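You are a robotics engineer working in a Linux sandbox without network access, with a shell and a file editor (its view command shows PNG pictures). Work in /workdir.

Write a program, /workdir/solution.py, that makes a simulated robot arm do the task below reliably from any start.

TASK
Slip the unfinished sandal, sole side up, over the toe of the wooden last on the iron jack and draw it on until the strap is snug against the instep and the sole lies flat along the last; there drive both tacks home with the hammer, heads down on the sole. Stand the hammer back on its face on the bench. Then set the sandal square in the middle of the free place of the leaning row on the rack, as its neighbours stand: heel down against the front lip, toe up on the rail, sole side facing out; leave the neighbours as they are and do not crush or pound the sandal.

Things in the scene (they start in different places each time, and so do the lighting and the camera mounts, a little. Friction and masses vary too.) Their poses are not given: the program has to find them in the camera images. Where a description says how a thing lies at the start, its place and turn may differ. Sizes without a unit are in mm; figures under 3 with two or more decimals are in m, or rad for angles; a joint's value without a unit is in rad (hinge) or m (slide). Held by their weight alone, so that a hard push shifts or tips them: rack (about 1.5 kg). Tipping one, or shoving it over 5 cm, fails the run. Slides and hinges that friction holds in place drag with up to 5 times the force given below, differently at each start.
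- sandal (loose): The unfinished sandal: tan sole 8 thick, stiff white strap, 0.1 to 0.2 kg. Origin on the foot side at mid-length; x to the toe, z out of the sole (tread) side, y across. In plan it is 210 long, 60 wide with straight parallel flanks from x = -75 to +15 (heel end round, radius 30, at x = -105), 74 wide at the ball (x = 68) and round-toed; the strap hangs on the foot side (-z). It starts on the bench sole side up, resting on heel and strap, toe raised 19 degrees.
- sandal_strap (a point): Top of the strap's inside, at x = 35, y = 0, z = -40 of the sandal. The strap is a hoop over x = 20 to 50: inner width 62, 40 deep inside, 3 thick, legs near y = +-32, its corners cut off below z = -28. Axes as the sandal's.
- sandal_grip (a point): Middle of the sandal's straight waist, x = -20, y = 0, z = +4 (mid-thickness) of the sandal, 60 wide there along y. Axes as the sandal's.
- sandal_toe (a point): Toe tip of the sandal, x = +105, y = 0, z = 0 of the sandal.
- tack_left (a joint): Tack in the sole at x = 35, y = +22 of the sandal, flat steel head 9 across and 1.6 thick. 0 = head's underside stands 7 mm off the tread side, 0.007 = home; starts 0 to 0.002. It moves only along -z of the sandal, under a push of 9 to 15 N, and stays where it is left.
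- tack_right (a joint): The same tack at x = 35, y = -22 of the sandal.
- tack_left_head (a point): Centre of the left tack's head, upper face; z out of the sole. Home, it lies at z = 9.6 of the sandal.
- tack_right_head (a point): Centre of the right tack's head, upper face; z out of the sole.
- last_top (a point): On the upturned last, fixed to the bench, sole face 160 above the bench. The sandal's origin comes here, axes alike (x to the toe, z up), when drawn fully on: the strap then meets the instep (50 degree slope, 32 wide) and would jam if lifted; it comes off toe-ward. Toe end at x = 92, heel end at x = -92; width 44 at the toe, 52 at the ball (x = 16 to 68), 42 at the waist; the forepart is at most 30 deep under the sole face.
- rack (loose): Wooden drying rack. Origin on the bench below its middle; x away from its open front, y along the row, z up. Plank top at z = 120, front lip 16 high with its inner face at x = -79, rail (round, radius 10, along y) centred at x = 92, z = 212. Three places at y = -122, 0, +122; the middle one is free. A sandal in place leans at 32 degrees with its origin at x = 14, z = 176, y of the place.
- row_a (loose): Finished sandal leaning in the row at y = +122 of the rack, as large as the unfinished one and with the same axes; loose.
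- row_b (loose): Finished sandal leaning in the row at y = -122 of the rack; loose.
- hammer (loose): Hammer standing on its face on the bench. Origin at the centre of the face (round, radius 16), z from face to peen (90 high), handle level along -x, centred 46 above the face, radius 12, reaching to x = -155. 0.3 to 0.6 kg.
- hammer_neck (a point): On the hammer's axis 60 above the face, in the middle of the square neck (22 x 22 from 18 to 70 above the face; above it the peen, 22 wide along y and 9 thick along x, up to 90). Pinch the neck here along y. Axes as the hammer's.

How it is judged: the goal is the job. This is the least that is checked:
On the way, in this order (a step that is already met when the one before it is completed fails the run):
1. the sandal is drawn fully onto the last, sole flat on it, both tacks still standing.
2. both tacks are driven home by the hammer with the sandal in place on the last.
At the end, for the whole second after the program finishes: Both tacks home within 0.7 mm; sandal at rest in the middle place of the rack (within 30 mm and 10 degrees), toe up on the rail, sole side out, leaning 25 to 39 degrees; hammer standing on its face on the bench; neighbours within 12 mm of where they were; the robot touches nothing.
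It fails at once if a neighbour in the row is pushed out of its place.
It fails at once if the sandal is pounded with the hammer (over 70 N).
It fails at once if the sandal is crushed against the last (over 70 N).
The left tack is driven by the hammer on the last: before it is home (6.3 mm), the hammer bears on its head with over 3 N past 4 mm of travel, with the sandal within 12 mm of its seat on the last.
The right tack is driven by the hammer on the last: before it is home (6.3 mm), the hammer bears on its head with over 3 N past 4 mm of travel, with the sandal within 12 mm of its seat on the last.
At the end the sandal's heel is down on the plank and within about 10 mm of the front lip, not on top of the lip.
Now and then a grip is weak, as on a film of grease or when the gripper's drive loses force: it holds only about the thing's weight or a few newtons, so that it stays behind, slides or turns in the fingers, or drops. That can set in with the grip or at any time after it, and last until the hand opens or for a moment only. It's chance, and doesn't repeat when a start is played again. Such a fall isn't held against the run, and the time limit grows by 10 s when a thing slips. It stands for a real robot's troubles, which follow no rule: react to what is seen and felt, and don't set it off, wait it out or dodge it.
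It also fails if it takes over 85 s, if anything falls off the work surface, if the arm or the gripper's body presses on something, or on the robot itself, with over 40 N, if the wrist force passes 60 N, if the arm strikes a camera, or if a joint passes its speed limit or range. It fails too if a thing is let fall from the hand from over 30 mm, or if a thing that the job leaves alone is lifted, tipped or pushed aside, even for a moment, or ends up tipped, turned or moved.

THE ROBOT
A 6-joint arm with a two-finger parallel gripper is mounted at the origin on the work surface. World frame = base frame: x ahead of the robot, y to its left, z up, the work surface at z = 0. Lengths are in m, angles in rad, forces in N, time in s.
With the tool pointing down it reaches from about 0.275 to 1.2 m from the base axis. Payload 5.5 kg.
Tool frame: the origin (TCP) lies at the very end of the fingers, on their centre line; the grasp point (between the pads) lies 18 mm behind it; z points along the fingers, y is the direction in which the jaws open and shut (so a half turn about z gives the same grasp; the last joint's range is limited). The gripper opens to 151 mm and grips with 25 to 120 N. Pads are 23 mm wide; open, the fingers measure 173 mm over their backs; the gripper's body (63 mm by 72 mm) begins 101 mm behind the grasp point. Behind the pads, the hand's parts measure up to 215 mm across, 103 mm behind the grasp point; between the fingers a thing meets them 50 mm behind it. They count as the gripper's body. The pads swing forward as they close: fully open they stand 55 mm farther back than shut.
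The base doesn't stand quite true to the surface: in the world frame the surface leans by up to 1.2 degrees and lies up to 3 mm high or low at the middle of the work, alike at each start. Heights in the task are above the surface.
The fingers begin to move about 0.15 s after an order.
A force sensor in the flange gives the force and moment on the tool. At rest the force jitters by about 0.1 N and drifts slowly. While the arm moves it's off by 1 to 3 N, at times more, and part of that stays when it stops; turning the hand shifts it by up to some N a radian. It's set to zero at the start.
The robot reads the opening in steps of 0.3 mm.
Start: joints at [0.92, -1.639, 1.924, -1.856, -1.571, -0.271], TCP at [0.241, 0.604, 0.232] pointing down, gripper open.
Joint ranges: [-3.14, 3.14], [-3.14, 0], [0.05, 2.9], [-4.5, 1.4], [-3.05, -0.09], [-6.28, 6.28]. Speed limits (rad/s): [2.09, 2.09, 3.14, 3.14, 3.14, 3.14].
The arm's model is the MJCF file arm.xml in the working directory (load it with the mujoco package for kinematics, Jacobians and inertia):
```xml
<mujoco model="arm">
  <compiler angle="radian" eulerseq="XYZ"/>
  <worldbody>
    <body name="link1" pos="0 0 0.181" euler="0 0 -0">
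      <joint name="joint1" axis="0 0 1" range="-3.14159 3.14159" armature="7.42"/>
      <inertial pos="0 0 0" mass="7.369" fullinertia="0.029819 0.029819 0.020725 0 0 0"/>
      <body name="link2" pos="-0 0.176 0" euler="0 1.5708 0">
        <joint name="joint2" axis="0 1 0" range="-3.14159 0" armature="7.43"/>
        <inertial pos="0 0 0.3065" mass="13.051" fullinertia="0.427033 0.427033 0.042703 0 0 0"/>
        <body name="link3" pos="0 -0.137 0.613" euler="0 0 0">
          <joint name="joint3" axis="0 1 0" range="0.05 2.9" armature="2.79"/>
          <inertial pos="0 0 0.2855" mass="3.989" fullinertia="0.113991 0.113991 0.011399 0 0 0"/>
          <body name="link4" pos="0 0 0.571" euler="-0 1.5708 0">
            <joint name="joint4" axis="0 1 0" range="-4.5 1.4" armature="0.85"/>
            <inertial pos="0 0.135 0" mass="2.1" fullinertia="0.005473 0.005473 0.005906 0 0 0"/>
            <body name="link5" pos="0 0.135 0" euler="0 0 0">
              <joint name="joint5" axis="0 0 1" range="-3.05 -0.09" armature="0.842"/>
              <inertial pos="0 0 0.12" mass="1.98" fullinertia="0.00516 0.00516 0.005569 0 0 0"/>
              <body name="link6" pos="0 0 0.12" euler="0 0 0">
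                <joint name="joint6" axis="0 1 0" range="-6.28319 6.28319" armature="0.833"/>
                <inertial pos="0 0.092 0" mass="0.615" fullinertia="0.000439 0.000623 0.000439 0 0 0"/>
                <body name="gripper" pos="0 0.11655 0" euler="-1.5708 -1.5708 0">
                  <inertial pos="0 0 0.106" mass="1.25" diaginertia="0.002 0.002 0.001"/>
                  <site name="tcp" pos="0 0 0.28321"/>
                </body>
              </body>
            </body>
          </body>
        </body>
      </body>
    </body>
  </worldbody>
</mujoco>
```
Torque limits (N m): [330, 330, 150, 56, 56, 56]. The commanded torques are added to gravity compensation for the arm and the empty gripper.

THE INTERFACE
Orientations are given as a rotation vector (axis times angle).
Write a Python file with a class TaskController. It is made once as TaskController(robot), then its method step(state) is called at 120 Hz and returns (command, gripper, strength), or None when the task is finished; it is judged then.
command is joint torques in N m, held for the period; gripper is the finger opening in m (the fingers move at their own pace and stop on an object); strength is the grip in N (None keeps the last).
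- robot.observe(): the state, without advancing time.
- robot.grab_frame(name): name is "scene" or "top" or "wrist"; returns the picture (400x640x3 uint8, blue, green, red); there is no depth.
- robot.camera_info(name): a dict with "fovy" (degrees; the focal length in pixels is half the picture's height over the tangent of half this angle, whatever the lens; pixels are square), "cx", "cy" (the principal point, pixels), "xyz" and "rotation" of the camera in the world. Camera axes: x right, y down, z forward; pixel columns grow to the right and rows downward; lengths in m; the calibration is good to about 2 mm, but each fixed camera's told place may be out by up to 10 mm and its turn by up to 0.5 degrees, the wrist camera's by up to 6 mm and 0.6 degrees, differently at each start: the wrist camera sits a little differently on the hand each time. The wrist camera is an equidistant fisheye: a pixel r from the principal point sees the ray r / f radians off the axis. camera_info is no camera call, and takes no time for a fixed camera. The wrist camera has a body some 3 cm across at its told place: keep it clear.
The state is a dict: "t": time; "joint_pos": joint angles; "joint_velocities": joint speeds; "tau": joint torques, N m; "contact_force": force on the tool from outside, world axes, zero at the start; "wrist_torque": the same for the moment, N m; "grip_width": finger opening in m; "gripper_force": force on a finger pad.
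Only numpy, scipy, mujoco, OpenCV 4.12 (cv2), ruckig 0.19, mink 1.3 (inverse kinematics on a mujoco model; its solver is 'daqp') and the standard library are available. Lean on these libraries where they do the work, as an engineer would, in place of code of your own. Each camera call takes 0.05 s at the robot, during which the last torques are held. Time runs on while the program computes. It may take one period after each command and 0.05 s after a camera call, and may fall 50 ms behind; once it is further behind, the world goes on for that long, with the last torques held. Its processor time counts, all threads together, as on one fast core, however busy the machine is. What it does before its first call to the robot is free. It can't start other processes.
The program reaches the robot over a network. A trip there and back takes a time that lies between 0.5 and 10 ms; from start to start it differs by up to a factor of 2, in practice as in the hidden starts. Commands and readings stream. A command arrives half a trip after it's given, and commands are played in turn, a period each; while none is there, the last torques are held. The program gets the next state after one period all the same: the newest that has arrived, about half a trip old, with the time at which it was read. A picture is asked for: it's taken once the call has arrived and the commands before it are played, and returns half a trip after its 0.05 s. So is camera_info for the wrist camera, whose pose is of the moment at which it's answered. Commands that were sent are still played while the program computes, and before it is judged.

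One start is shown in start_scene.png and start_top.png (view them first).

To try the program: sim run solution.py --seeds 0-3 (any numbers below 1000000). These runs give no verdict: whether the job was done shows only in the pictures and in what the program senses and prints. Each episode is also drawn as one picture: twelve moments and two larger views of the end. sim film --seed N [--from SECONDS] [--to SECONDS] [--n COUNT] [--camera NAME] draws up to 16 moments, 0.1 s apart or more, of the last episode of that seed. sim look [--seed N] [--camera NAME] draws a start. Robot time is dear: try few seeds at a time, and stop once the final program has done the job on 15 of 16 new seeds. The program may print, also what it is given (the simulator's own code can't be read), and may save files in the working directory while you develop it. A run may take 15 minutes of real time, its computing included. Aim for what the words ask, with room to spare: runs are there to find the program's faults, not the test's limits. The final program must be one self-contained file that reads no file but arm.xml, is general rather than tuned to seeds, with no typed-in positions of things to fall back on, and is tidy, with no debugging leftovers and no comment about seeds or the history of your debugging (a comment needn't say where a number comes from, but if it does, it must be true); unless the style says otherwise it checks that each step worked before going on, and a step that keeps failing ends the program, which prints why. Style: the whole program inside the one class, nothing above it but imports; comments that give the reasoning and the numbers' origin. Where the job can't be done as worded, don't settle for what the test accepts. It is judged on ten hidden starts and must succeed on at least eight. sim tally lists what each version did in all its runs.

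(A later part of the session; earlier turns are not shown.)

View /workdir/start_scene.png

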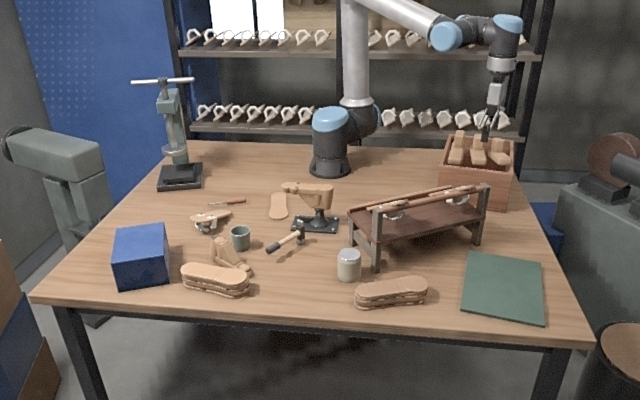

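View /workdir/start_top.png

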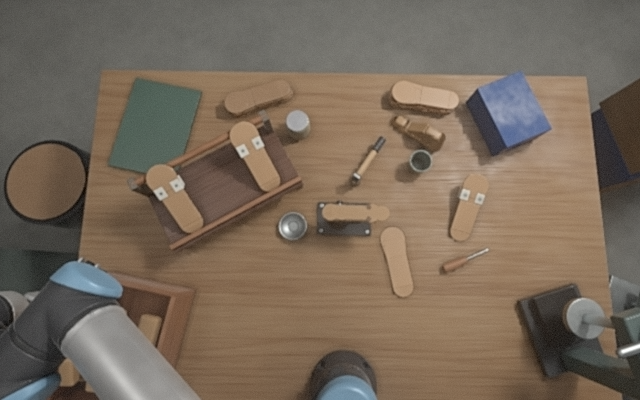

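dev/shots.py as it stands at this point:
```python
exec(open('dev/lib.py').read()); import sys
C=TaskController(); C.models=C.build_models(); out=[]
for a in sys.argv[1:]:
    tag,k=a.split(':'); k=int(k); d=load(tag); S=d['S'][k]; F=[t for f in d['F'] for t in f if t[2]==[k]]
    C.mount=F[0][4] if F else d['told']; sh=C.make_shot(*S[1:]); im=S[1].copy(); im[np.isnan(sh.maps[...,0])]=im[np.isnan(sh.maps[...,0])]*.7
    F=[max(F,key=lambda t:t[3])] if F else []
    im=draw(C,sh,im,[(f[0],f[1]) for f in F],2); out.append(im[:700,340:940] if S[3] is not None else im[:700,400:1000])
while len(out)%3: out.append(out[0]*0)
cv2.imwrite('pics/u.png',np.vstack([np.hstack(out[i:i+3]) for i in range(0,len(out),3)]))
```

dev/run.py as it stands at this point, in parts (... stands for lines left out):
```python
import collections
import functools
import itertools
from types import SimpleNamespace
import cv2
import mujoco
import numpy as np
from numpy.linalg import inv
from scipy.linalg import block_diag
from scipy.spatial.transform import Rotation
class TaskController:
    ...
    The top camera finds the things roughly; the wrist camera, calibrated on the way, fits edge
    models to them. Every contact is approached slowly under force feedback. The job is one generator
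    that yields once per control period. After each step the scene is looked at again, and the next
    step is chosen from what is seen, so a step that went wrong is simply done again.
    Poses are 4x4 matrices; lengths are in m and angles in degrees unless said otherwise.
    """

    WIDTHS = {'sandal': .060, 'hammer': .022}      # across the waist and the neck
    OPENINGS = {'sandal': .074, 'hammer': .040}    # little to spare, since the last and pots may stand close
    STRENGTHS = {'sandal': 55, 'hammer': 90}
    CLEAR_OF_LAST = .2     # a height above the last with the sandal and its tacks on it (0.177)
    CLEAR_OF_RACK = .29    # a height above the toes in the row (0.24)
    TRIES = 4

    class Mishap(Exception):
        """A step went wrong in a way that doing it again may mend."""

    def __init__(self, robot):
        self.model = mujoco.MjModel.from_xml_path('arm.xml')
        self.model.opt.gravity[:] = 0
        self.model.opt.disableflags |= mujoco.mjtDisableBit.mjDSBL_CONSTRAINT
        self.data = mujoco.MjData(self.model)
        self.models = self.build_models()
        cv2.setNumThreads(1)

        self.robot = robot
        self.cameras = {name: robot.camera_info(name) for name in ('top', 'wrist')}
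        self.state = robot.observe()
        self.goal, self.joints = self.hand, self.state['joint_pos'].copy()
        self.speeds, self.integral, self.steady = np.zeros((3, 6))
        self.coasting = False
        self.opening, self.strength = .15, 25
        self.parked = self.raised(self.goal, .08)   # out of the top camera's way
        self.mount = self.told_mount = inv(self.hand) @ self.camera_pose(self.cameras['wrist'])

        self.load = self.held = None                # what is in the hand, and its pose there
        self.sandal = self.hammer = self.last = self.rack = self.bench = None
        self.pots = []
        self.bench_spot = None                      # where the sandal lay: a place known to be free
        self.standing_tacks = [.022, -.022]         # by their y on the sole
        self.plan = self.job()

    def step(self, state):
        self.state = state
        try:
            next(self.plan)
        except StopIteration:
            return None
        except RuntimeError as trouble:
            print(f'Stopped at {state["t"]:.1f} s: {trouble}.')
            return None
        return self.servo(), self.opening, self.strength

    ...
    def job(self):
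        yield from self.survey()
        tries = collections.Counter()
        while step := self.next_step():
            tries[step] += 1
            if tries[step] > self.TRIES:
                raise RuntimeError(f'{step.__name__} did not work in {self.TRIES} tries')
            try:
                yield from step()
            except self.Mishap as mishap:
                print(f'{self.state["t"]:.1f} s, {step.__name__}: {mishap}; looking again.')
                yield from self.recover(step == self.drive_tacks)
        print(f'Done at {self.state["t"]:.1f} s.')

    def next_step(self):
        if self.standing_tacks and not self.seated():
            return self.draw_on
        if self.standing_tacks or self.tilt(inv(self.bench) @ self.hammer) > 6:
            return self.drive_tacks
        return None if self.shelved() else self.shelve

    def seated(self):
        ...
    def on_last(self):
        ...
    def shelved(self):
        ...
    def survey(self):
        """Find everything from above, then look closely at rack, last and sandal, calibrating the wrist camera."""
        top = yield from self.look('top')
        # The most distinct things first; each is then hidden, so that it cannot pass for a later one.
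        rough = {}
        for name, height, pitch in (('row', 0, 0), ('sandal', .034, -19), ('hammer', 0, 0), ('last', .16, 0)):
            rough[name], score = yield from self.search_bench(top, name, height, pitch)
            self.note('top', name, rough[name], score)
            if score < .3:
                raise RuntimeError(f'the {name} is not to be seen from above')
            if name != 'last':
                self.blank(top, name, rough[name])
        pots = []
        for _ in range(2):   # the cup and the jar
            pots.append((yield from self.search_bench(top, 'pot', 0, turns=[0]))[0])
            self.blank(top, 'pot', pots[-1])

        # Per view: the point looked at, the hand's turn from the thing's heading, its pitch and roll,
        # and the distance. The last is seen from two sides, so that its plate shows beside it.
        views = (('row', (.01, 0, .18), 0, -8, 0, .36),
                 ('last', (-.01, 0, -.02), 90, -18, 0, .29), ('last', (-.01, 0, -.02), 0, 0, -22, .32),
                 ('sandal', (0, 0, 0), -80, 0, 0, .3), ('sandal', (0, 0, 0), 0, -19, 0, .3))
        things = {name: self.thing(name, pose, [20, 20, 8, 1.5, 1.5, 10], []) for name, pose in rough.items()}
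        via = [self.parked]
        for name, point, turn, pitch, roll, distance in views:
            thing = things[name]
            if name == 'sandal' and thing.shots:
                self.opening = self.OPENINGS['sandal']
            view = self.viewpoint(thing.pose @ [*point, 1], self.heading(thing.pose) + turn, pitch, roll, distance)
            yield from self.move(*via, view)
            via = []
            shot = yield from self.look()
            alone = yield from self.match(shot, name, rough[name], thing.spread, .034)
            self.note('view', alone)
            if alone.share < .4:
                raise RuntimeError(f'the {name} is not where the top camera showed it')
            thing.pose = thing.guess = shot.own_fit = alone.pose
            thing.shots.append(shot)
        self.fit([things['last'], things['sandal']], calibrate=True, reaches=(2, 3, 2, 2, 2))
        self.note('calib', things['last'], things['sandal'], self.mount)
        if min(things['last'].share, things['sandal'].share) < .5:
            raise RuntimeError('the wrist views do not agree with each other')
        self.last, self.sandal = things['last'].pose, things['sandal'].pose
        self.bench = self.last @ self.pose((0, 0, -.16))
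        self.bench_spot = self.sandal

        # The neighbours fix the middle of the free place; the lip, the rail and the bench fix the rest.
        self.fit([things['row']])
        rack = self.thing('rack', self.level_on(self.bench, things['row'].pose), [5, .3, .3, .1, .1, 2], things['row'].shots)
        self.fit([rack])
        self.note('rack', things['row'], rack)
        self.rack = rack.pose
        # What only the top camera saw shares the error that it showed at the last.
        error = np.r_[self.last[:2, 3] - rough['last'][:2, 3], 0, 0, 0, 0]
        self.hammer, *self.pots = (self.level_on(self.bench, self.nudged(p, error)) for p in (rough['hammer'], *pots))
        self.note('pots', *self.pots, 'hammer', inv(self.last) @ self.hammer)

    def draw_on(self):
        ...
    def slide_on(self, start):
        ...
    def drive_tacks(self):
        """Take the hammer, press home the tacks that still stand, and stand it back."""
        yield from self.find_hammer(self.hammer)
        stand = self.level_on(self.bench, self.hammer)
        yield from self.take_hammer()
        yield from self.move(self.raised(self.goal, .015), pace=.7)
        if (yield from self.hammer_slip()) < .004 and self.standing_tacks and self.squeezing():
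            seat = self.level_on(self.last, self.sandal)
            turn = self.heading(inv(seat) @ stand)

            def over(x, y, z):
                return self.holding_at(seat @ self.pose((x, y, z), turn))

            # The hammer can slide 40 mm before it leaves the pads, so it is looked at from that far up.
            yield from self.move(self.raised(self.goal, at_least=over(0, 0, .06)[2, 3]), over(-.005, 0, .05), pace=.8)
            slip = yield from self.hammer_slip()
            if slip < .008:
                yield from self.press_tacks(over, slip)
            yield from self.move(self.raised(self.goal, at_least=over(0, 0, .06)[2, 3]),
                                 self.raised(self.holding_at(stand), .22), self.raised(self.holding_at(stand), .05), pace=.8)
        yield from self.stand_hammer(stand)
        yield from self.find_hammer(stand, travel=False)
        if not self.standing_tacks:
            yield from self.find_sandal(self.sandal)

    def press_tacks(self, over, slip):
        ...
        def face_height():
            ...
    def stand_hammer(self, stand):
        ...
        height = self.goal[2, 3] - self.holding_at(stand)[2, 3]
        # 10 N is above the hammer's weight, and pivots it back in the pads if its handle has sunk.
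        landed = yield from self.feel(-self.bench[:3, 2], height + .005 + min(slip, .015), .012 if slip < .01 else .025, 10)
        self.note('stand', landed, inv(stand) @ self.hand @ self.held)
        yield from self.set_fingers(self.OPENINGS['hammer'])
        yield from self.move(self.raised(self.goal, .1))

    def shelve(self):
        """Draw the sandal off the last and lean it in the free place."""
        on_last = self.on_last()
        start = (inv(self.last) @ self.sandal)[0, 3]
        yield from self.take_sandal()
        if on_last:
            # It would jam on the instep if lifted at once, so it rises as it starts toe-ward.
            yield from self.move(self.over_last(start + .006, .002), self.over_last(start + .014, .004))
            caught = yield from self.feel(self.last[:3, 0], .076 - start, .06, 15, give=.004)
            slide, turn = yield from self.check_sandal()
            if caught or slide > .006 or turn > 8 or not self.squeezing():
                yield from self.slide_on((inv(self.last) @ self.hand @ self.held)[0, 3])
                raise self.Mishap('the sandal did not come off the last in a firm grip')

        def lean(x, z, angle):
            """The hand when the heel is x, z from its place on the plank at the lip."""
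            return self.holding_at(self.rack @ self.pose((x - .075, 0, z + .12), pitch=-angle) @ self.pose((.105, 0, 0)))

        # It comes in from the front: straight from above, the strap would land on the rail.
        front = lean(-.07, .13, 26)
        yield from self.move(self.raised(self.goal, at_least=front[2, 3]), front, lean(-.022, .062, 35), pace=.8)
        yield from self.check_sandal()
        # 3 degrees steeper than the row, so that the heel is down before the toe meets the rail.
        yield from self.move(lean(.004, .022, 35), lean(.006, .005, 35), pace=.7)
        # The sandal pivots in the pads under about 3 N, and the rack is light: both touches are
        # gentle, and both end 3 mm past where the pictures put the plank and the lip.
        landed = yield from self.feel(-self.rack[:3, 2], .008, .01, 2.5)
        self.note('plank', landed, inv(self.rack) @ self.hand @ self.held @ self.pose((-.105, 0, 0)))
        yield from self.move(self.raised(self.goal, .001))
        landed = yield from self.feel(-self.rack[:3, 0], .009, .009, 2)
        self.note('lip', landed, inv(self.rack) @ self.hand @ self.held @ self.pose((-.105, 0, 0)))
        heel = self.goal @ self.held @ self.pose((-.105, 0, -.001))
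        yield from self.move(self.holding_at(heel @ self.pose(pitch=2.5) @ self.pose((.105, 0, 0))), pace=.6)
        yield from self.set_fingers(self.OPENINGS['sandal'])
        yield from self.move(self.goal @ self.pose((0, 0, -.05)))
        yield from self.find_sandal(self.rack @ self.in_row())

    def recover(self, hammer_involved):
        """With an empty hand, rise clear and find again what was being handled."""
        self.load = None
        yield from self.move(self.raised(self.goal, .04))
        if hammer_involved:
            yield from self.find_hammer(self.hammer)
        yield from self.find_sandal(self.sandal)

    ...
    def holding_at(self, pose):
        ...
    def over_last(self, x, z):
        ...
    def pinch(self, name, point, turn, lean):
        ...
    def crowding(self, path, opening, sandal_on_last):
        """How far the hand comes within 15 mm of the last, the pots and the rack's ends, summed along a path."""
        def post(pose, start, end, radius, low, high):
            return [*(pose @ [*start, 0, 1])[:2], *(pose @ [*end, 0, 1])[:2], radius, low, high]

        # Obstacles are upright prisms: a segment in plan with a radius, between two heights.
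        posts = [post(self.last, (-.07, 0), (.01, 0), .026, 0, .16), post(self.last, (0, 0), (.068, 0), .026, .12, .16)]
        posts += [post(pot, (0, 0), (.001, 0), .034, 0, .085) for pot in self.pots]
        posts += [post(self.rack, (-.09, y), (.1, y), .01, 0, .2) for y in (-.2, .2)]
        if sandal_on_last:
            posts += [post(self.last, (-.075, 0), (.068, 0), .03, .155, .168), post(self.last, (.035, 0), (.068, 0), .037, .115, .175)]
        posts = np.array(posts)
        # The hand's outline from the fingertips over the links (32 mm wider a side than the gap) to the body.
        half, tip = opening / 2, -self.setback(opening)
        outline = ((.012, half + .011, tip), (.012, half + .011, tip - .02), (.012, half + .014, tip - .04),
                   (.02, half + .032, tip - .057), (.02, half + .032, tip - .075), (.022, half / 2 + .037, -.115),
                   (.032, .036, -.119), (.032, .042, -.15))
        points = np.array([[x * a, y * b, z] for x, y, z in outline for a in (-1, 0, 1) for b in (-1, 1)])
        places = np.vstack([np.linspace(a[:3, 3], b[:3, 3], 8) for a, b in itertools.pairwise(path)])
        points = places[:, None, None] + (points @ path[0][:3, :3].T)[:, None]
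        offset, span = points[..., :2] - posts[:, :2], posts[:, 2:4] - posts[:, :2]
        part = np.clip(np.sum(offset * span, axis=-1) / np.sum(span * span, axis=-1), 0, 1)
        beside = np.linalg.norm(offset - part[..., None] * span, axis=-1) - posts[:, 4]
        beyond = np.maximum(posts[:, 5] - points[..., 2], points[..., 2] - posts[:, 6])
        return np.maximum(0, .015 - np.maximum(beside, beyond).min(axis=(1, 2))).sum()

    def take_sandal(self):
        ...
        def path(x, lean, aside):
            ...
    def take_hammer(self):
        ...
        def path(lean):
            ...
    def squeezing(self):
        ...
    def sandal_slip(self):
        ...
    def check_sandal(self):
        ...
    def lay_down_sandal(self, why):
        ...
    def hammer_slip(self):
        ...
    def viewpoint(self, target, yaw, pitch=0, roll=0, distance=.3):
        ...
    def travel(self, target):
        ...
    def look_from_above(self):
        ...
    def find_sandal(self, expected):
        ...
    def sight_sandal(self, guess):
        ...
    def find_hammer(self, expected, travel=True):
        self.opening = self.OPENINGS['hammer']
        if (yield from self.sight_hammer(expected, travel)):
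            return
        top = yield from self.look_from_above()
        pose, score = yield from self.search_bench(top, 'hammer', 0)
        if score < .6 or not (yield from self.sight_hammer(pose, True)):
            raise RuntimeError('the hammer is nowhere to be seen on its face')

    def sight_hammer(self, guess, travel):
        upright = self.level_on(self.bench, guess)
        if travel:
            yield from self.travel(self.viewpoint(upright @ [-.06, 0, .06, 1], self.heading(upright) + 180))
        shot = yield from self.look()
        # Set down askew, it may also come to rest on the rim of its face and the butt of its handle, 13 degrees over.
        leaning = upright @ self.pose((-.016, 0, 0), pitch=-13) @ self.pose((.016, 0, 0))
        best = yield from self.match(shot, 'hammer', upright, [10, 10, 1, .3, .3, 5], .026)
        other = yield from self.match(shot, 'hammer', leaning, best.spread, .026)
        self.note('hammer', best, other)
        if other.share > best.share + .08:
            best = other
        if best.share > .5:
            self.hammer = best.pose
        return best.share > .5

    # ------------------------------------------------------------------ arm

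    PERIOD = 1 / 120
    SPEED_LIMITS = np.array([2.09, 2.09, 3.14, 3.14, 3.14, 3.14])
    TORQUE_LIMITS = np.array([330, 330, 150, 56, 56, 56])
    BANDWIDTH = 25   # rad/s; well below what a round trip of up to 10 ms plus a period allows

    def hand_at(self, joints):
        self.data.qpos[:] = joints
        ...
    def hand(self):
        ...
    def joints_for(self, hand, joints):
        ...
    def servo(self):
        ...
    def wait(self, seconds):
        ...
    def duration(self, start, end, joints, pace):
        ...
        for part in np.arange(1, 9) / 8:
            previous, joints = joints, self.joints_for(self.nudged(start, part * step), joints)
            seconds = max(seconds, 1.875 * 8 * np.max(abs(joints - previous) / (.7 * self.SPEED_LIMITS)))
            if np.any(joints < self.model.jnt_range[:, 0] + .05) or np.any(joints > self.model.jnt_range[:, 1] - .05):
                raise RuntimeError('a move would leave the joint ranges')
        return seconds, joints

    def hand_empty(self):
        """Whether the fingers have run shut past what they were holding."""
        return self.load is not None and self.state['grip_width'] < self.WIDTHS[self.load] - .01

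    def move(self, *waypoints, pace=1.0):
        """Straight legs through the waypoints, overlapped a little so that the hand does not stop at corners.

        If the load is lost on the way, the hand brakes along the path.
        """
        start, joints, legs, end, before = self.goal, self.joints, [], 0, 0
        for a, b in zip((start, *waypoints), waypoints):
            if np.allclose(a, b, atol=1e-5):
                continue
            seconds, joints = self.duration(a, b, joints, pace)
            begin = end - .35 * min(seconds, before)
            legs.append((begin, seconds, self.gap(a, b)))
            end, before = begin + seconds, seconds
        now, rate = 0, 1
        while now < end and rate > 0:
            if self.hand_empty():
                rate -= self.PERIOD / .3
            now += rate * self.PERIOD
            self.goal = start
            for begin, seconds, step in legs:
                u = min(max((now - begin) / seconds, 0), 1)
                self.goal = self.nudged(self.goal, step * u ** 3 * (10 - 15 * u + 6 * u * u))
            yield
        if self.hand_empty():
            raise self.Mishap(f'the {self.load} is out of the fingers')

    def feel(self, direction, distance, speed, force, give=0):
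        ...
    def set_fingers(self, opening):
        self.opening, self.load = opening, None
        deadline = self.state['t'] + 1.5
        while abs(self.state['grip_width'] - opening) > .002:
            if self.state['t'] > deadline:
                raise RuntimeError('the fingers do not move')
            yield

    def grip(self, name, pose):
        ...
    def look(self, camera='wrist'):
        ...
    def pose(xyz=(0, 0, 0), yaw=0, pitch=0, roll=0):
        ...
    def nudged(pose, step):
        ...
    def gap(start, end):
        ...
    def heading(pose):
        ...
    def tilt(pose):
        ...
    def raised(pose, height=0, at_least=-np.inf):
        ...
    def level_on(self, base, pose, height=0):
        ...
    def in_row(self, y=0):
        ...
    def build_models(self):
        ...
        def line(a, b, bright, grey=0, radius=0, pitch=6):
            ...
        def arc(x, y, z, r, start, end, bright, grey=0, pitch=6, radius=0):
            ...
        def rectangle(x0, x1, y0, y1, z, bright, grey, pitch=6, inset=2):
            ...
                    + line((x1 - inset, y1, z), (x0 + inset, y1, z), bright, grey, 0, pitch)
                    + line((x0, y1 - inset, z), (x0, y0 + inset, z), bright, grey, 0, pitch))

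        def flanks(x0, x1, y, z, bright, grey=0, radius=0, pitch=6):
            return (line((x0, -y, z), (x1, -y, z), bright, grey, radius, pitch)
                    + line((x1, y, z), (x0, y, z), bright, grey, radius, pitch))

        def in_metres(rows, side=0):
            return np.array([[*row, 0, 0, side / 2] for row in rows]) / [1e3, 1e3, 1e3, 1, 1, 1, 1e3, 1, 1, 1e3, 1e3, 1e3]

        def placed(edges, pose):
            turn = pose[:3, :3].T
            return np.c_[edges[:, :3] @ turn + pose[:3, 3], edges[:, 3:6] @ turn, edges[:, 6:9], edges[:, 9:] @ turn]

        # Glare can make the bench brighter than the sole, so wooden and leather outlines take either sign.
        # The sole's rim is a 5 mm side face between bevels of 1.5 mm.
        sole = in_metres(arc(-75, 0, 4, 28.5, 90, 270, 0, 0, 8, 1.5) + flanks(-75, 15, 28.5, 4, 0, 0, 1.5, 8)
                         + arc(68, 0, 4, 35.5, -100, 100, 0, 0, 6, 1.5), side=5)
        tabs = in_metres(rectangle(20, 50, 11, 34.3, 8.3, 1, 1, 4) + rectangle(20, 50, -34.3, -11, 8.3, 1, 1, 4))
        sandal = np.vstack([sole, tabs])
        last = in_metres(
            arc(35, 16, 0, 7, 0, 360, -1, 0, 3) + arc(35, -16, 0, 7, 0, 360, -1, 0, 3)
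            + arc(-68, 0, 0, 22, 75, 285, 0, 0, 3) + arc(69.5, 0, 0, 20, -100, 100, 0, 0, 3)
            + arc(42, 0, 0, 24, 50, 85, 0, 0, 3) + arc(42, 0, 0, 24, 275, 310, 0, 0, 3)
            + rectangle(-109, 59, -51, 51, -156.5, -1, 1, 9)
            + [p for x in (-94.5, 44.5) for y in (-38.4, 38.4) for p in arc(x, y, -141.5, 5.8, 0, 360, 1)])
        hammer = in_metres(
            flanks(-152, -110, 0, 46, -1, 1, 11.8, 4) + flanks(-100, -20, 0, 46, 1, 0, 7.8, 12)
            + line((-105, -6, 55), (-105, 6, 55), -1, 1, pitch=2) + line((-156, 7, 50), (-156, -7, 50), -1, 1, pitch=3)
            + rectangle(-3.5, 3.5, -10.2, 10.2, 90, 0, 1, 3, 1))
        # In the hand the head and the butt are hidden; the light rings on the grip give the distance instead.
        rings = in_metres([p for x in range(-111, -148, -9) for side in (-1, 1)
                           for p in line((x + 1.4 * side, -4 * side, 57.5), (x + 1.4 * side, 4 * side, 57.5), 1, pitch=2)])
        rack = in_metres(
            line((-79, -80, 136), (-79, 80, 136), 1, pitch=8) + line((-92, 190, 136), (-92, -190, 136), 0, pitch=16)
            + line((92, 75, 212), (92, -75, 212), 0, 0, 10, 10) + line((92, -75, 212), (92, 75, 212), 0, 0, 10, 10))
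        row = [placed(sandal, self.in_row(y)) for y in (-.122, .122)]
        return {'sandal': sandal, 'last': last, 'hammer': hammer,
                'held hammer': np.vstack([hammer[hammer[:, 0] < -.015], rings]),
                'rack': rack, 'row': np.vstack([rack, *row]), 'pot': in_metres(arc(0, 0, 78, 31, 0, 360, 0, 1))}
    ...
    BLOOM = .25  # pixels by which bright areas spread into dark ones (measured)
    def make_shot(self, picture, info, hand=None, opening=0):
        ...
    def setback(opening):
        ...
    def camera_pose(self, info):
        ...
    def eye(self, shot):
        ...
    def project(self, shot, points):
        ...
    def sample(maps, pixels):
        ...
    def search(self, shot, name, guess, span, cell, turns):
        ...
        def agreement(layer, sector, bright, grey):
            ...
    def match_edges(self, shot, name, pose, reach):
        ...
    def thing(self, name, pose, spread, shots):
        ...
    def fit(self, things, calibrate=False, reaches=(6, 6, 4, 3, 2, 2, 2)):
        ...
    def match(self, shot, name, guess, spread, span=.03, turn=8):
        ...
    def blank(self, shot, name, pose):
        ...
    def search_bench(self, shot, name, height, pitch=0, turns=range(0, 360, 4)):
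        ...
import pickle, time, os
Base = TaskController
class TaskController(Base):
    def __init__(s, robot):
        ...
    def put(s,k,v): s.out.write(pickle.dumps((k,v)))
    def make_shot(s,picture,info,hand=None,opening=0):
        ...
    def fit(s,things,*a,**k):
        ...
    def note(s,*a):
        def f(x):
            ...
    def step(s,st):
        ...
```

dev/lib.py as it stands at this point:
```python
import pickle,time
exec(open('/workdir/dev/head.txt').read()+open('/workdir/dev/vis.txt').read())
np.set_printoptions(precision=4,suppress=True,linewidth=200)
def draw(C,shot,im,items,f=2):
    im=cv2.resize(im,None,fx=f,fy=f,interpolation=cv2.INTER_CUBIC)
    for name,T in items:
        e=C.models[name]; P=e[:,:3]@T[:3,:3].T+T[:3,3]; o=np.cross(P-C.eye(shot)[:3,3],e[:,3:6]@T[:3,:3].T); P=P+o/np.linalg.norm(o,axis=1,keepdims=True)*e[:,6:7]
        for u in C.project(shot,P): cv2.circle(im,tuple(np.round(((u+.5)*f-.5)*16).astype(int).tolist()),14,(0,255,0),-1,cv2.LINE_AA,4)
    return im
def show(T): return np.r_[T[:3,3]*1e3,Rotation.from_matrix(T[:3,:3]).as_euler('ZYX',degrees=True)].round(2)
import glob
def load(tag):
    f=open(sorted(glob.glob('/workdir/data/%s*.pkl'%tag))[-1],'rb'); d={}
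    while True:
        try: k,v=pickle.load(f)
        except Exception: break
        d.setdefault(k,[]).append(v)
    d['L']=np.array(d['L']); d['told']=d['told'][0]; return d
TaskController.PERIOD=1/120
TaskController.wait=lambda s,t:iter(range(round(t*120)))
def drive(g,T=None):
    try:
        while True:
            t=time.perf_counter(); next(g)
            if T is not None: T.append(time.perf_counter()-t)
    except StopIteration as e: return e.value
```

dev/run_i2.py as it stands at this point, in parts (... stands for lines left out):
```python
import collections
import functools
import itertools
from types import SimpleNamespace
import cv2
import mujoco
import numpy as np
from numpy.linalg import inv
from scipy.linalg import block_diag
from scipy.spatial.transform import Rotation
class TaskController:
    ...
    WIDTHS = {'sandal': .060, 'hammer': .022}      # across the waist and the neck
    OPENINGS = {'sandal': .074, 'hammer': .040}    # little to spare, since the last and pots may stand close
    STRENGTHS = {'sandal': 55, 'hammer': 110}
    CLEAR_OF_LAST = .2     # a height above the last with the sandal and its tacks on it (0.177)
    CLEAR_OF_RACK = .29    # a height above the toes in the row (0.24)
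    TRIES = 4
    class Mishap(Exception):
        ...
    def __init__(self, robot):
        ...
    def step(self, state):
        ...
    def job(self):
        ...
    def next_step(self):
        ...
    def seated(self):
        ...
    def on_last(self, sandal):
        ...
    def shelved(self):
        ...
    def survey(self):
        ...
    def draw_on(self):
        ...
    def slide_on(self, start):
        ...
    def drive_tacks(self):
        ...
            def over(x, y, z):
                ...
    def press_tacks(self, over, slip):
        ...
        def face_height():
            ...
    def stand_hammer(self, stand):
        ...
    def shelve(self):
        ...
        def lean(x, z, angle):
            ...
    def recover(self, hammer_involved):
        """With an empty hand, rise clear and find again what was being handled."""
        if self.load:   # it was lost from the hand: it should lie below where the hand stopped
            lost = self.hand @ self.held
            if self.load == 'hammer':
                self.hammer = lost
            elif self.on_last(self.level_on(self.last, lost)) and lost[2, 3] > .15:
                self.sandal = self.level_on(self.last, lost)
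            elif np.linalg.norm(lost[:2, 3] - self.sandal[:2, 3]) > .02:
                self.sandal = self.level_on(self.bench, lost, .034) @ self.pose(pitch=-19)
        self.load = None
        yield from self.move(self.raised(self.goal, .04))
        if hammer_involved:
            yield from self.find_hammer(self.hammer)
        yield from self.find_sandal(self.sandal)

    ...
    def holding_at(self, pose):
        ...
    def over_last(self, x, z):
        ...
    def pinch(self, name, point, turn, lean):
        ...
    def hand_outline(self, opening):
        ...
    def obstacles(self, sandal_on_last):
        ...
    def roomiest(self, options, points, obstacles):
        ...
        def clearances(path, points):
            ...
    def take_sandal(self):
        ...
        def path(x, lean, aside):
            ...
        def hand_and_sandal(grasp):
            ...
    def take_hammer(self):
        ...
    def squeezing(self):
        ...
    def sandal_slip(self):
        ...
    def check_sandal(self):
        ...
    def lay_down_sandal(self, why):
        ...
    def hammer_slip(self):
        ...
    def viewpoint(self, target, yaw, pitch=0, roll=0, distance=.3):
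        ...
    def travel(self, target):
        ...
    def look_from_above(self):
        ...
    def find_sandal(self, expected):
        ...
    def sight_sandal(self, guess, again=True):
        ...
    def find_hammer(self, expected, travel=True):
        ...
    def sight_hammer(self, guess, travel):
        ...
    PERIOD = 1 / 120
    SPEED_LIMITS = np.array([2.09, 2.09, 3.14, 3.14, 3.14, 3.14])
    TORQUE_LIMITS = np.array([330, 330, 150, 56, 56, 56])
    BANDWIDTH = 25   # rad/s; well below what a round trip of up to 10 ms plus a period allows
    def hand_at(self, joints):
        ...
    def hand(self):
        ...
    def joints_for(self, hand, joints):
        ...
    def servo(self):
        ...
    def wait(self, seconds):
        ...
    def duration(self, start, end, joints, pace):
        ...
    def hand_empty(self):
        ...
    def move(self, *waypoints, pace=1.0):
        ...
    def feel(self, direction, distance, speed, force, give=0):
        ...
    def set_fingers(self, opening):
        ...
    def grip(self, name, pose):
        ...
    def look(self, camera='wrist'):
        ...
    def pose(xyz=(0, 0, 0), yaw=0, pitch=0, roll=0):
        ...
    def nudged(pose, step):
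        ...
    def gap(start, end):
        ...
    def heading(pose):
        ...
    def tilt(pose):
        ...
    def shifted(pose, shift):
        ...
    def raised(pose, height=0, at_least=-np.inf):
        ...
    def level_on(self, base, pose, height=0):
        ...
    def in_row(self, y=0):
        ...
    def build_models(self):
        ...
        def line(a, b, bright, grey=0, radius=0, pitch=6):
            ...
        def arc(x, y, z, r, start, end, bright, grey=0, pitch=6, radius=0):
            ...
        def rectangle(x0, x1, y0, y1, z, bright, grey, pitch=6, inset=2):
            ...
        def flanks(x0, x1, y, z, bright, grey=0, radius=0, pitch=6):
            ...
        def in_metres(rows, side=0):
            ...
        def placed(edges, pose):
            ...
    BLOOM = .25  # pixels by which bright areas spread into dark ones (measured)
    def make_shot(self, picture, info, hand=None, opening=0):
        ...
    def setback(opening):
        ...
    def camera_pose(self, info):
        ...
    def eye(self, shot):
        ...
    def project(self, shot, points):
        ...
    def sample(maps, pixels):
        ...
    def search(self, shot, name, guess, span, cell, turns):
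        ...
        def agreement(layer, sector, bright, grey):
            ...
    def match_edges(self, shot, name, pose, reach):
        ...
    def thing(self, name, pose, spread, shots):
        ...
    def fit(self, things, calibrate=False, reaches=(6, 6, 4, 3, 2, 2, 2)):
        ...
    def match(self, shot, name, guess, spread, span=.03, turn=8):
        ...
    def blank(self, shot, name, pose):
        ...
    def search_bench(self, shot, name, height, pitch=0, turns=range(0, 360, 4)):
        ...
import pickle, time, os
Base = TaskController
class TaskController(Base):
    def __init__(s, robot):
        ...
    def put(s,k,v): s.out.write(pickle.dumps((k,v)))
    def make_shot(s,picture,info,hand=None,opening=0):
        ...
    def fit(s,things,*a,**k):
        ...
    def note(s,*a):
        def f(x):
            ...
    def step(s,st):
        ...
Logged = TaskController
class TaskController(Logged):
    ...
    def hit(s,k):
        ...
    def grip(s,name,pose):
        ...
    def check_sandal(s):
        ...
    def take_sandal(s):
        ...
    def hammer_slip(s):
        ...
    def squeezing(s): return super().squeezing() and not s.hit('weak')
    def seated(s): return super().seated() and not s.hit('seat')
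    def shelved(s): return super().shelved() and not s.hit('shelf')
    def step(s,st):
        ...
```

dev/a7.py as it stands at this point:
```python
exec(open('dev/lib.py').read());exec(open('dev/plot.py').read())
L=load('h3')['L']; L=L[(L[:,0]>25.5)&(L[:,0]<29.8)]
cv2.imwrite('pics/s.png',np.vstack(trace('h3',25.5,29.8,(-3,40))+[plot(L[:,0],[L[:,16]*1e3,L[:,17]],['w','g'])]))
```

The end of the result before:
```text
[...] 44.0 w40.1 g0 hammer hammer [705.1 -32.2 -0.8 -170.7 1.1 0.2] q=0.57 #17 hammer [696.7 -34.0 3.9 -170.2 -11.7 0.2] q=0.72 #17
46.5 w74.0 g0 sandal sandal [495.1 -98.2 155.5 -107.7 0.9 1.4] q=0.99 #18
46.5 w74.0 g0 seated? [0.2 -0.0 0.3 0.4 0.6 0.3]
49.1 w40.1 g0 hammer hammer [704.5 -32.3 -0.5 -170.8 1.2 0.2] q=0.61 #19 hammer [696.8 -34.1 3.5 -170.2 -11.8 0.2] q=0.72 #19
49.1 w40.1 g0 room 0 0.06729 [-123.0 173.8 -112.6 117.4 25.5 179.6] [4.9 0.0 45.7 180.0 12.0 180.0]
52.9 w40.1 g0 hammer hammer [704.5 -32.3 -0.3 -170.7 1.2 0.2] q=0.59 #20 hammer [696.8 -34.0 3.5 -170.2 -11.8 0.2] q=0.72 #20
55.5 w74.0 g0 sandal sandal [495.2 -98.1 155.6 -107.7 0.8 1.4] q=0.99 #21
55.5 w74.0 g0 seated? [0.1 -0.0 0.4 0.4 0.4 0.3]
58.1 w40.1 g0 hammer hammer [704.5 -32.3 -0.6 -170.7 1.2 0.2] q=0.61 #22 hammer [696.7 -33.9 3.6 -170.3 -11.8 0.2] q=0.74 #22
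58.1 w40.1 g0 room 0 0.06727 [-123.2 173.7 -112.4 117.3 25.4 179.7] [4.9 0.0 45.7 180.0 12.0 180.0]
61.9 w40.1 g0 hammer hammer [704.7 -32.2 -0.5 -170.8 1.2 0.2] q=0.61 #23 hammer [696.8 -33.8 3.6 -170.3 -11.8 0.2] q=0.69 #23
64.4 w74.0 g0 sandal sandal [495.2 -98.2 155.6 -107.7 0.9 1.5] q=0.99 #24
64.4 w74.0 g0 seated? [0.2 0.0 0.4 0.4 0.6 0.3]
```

```bash
cd /workdir; python3 dev/shots.py i2_47133:8 i3_00992:22 i3_00992:21 i4_91713:14 i4_91713:16 i4_91713:13; sim film --seed 104 --from 17.4 --to 18.7 --n 8
```

View /workdir/pics/u.png

```text
picture: /workdir/pics/part_3_104.png
```

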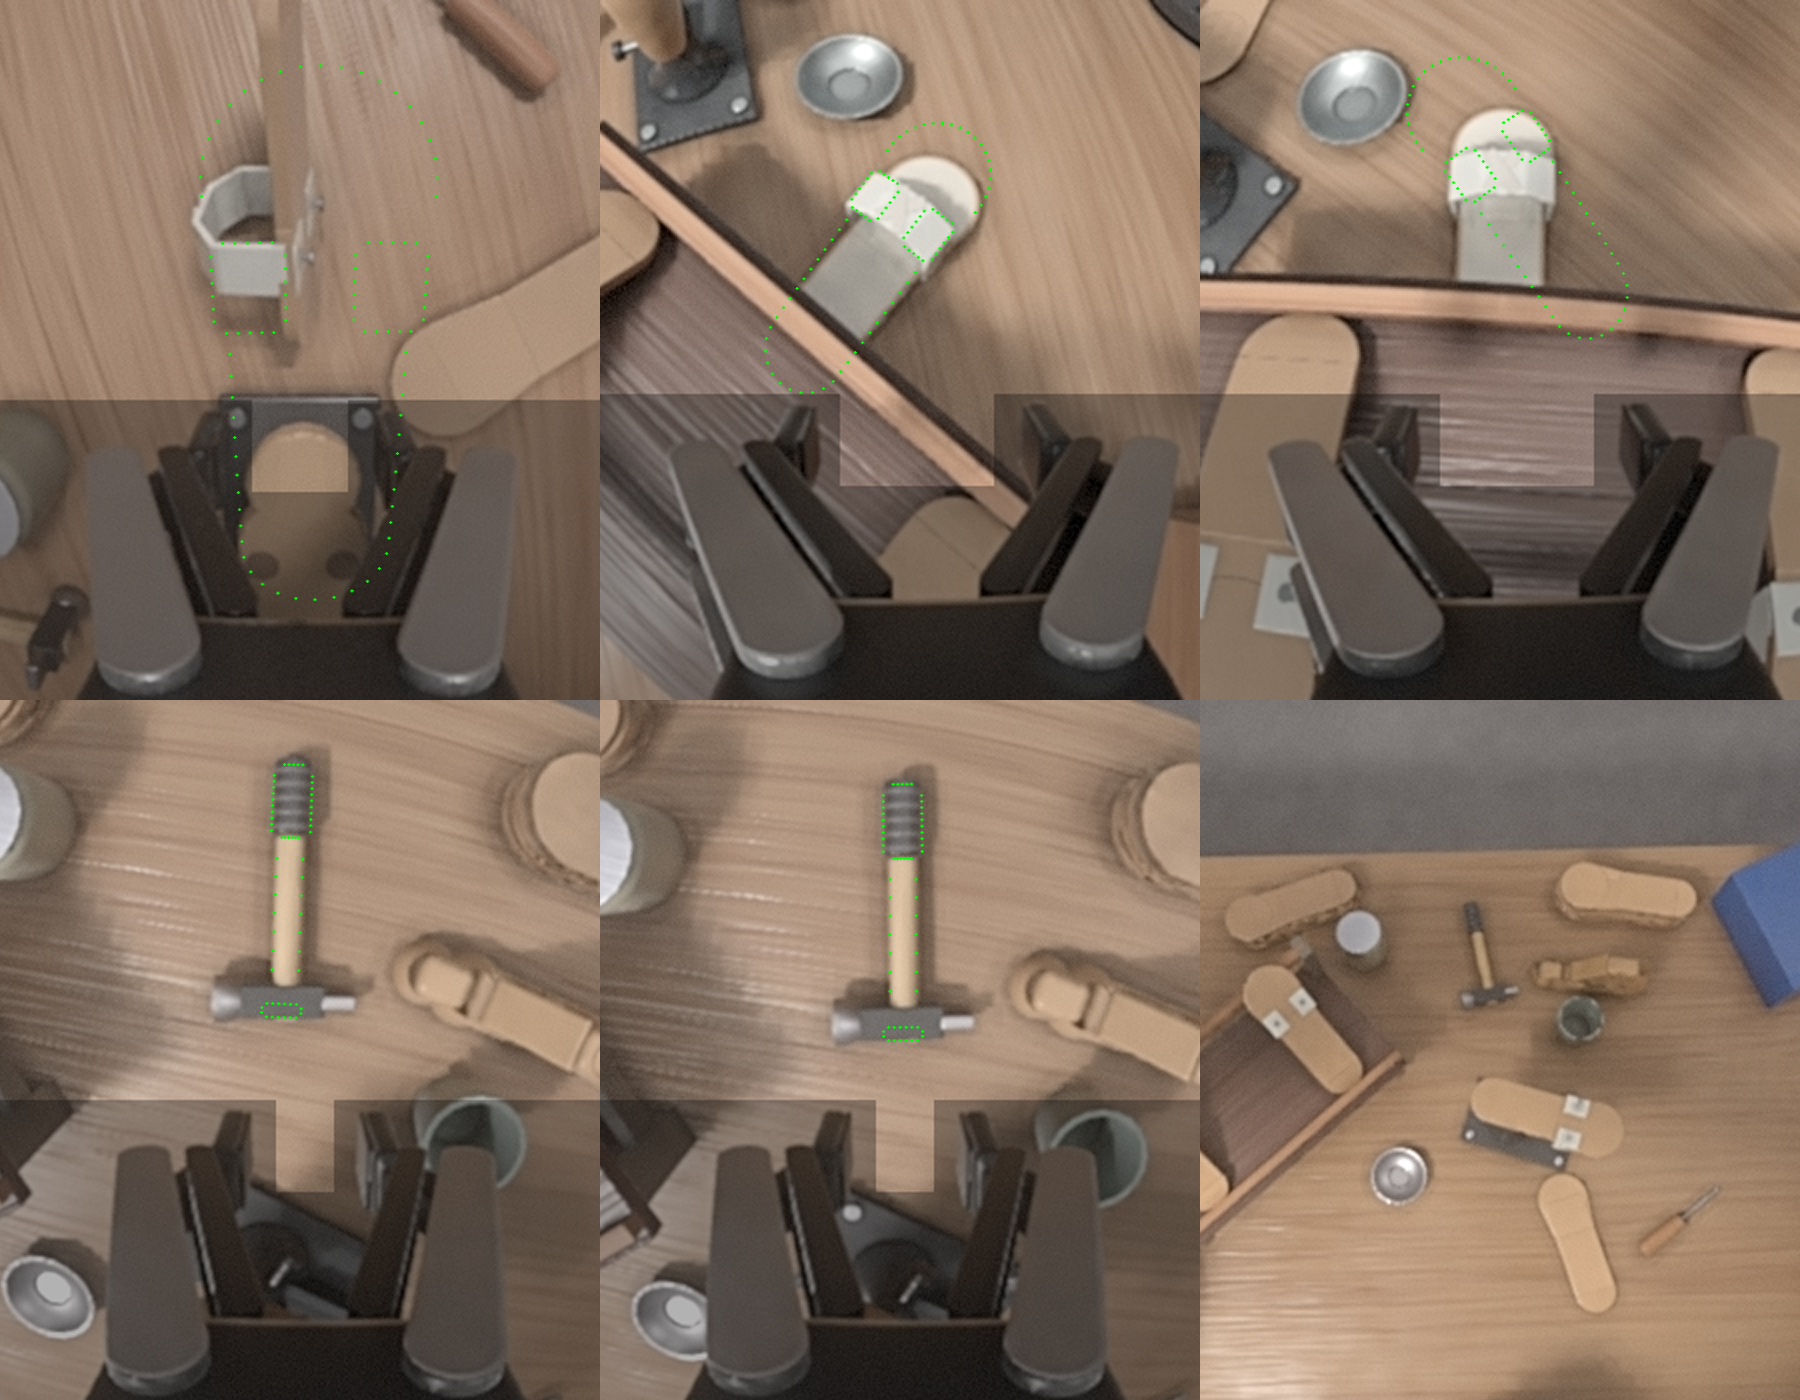

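```bash
cd /workdir; python3 - <<'E'
def sub(s,a,b,n=1):
    assert s.count(a)>=1,a
    return s.replace(a,b)
s=open('dev/mot.txt').read()
a=s.index("    def hand_empty(self"); b=s.index("    def move(self")
s=s[:a]+'''    def watch_load(self):
        """Fingers that run shut have lost their load: note where, and open before they seize the last instead."""
        if self.load and self.lost_at is None and self.state['grip_width'] < max(self.WIDTHS[self.load] - .008, .002):
            self.lost_at = self.hand @ self.held
            self.opening, self.strength = self.OPENINGS[self.load], 25

    def insist_on_load(self):
        if self.lost_at is not None:
            raise self.Mishap(f'the {self.load} is out of the fingers')

'''+s[b:]
s=sub(s,"        start, joints, legs, end, before =","        self.insist_on_load()\n        start, joints, legs, end, before =")
s=sub(s,"            if self.hand_empty():\n                rate","            if self.lost_at is not None:\n                rate")
s=sub(s,"""            if self.hand_empty():
                raise self.Mishap(f'the {self.load} is out of the fingers')
""","            self.insist_on_load()\n")
s=sub(s,"""        if self.hand_empty():
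            raise self.Mishap(f'the {self.load} is out of the fingers')
""","        self.insist_on_load()\n")
s=sub(s,"        self.opening, self.load = opening, None\n","        self.opening, self.load, self.lost_at = opening, None, None\n")
open('dev/mot.txt','w').write(s)

s=open('dev/vis.txt').read()
s=sub(s,'''        hammer = in_metres(
            flanks(-152, -110, 0, 46, -1, 1, 11.8, 4) + flanks(-100, -20, 0, 46, 1, 0, 7.8, 12)
            + line((-105, -6, 55), (-105, 6, 55), -1, 1, pitch=2) + line((-156, 7, 50), (-156, -7, 50), -1, 1, pitch=3)
            + rectangle(-3.5, 3.5, -10.2, 10.2, 90, 0, 1, 3, 1))
''','''        hammer = in_metres(handle(46) + rectangle(-3.5, 3.5, -10.2, 10.2, 90, 0, 1, 3, 1))
''')
s=sub(s,'''        def in_metres(rows''','''        def handle(z):
            return (flanks(-152, -110, 0, z, -1, 1, 11.8, 4) + flanks(-100, -20, 0, z, 1, 0, 7.8, 12)
                    + line((-105, -6, z + 9), (-105, 6, z + 9), -1, 1, pitch=2)
                    + line((-156, 7, z + 4), (-156, -7, z + 4), -1, 1, pitch=3))

        def fallen_hammer(side):
            """On its side, peen towards side * y; origin on the bench below the joint of handle and head."""
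            half = [(0, -46, 16), (15, -46, 16), (11, -28, 22), (11, 24, 23), (4, 24, 23), (4, 44, 22), (0, 44, 22)]
            corners = [(x, side * y, z) for x, y, z in half + [(-x, y, z) for x, y, z in half[-2::-1]]][::side]
            head = [p for a, b in itertools.pairwise(corners) for p in line(a, b, 0, 1, pitch=3)]
            return in_metres(handle(12) + [p for p in head if p[0] > 0 or abs(p[1]) > 12])

        def in_metres(rows''')
s=sub(s,"                'rack': rack,","                'hammer fallen left': fallen_hammer(1), 'hammer fallen right': fallen_hammer(-1),\n                'rack': rack,")
open('dev/vis.txt','w').write(s)

s=open('dev/job.txt').read()
s=sub(s,"""    WIDTHS = {'sandal': .060, 'hammer': .022}      # across the waist and the neck
    OPENINGS = {'sandal': .074, 'hammer': .040}    # little to spare, since the last and pots may stand close
    STRENGTHS = {'sandal': 55, 'hammer': 110}
""","""    # Per grip: the sandal's waist, the hammer's neck, and the peen of a hammer that has fallen over.
    WIDTHS = {'sandal': .060, 'hammer': .022, 'peen': .009}
    OPENINGS = {'sandal': .074, 'hammer': .040, 'peen': .028}   # little to spare: the last and pots may stand close
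    STRENGTHS = {'sandal': 55, 'hammer': 110, 'peen': 110}
""")
s=sub(s,"""        self.load = self.held = None                # what is in the hand, and its pose there
""","""        self.load = self.held = None                # what is in the hand, and its pose there
        self.lost_at = None                         # its pose in the world when it left the fingers
""")
s=sub(s,"""        self.bench_spot = None                      # where the sandal lay: a place known to be free
""","""        self.sandal_spot = self.hammer_spot = None  # where they were first found: places known to be free
""").replace("self.bench_spot","self.sandal_spot")
s=sub(s,"        self.state = state\n        try:","        self.state = state\n        self.watch_load()\n        try:")
s=sub(s,"self.recover(step == self.drive_tacks)","self.recover(step in (self.drive_tacks, self.right_hammer))")
s=sub(s,"""        if self.standing_tacks and not self.seated():
            return self.draw_on
        if self.standing_tacks or self.tilt(inv(self.bench) @ self.hammer) > 6:
""","""        hammer_tilt = self.tilt(inv(self.bench) @ self.hammer)
        if hammer_tilt > 45:
            return self.right_hammer
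        if self.standing_tacks and not self.seated():
            return self.draw_on
        if self.standing_tacks or hammer_tilt > 6:
""")
s=sub(s,"        self.note('pots'","        self.hammer_spot = self.hammer\n        self.note('pots'")
s=sub(s,"""        yield from self.find_hammer(self.hammer)
        stand =""","""        yield from self.find_hammer(self.hammer)
        if self.tilt(self.hammer) > 45:
            return
        stand =""")
a=s.index("        if self.load:   # it was lost"); b=s.index("        yield from self.move(self.raised(self.goal, .04))")
s=s[:a]+'''        lost = self.lost_at
        if lost is not None:   # it should lie about below where it left the fingers
            if hammer_involved:
                self.hammer = lost
            elif self.on_last(self.level_on(self.last, lost)) and lost[2, 3] > .15:
                self.sandal = self.level_on(self.last, lost)
            elif np.linalg.norm(lost[:2, 3] - self.sandal[:2, 3]) > .02:
                self.sandal = self.level_on(self.bench, lost, .034) @ self.pose(pitch=-19)
        yield from self.set_fingers(self.opening)
'''+s[b:]
s=sub(s,"    def shelve(self):",'''    def right_hammer(self):
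        """Stand up a hammer that has fallen on its side.

        The peen is pinched across its thickness with the hand 45 degrees over; a quarter turn about
        the handle leaves the hammer upright and the hand 45 degrees over the other way.
        """
        side = np.sign(self.hammer[2, 1])
        # Only 3 mm of finger past the peen's middle, as that is but 12 mm above the bench.
        pinch = self.pose((0, 0, .082), -90 * side, -45, 180) @ self.pose((0, 0, .003))
        hand, obstacles = self.hand_outline(self.OPENINGS['peen']), self.obstacles(True)
        hammer = np.c_[self.models['hammer'][::4, :3], np.ones(len(self.models['hammer'][::4]))] @ inv(pinch)[:3].T

        def descent(pose):
            return self.raised(pose @ pinch, at_least=self.CLEAR_OF_RACK), self.raised(pose @ pinch, .05), pose @ pinch

        down = yield from self.roomiest([(0, descent(self.hammer))], lambda _: hand, obstacles)
        places = [(1e-4 * abs(turn), descent(self.hammer_spot @ self.pose(yaw=turn))) for turn in (0, 20, -20, 40, -40)]
        above, _, place = yield from self.roomiest(places, lambda _: np.vstack([hand, hammer]), obstacles)
        self.opening = self.OPENINGS['peen']
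        yield from self.move(self.raised(self.goal, at_least=self.CLEAR_OF_RACK), down[0], self.raised(down[-1], .012))
        yield from self.feel(np.array([0, 0, -1]), .012, .02, 6)
        yield from self.grip('peen', self.hammer)
        yield from self.move(down[0], above, self.raised(place, .012), pace=.75)
        landed = yield from self.feel(-self.bench[:3, 2], .024, .015, 10)
        self.note('righted', landed, inv(self.hammer_spot) @ self.hand @ self.held)
        yield from self.set_fingers(self.OPENINGS['peen'])
        yield from self.move(self.raised(self.goal, .05), above)
        yield from self.find_hammer(place @ inv(pinch))

    def shelve(self):''')
s=sub(s,"""links (32 mm a side wider than the gap) to the body.\"\"\"""","""links (32 mm a side wider than the gap) to body, camera and flange.\"\"\"""")
s=sub(s,"(.032, .036, -.119), (.032, .042, -.15))","(.032, .036, -.119), (.032, .042, -.15), (.1, .016, -.22), (.045, .045, -.28))")
s=sub(s,"(.1, y), .01, 0, .2)","(.1, y), .01, 0, .222)")
a=s.index("        pose, score = yield from self.search_bench(top, 'hammer', 0)")
s=s[:a]+'''        pose, score = yield from self.search_bench(top, 'hammer', 0)
        if score < .55 or not (yield from self.sight_hammer(pose, True)):
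            raise RuntimeError('the hammer is nowhere to be seen on the bench')

    def sight_hammer(self, guess, travel):
        upright = self.level_on(self.bench, guess)
        if travel:
            yield from self.travel(self.viewpoint(upright @ [-.06, 0, .06, 1], self.heading(upright) + 180))
        shot = yield from self.look()
        spread = [10, 10, 1, .3, .3, 5]
        seen = yield from self.match(shot, 'hammer', upright, spread, .026)
        share, pose = seen.share, seen.pose
        self.note('hammer', seen)
        if share < .8:
            # It may rest on the rim of its face and the butt of its handle, 13 degrees over, or lie on either side.
            leaning = upright @ self.pose((-.016, 0, 0), pitch=-13) @ self.pose((.016, 0, 0))
            others = [('hammer', leaning, np.eye(4))] + [
                (name, upright, self.pose((0, 0, .013), roll=roll) @ self.pose((0, 0, -.046)))
                for name, roll in (('hammer fallen left', -90), ('hammer fallen right', 90))]
            for name, start, hammer_in_model in others:
                other = yield from self.match(shot, name, start, spread, .05, 20)
                self.note('  or', other)
                if other.share > max(share, seen.share + .08):
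                    share, pose = other.share, other.pose @ hammer_in_model
        if share > .6:
            self.hammer = pose
        return share > .6

'''
open('dev/job.txt','w').write(s)
E
cat > dev/a12.py <<'E'
exec(open('dev/lib.py').read())
C=TaskController(); C.models=C.build_models(); out=[]
for tag,k in (('i4_91713',14),('i4_91713',16),('i4_91713',10),('i1_15761',18)):
    d=load(tag); S=d['S'][k]; F=[t for f in d['F'] for t in f if t[2]==[k]][0]; C.mount=C.told_mount=F[4]; sh=C.make_shot(*S[1:])
    r=[drive(C.match(sh,n,F[1],[10,10,1,.3,.3,5],.05,20)) for n in ('hammer','hammer fallen left','hammer fallen right')]
    print(tag,k,[round(t.share,2) for t in r]); b=max(r,key=lambda t:t.share); out.append(draw(C,sh,S[1],[(b.name,b.pose)],3)[:600,700:1200])
cv2.imwrite('pics/u.png',np.hstack(out))
E
python3 dev/a12.py; grep -h "g0 hammer" data/[fghi]*.txt | grep -v i4 | sed 's/^[^q]*q=\([0-9.]*\).*/\1/' | sort | head -14 | tr '\n' ' '
```

View /workdir/pics/u.png

```text
i4_91713 14 [np.float64(0.75), np.float64(0.77), np.float64(0.71)]
i4_91713 16 [np.float64(0.59), np.float64(0.77), np.float64(0.7)]
i4_91713 10 [np.float64(0.85), np.float64(0.4), np.float64(0.38)]
i1_15761 18 [np.float64(0.87), np.float64(0.41), np.float64(0.46)]
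0.36 0.57 0.59 0.59 0.61 0.61 0.61 0.67 0.80 0.82 0.84 0.85 0.85 0.85
```

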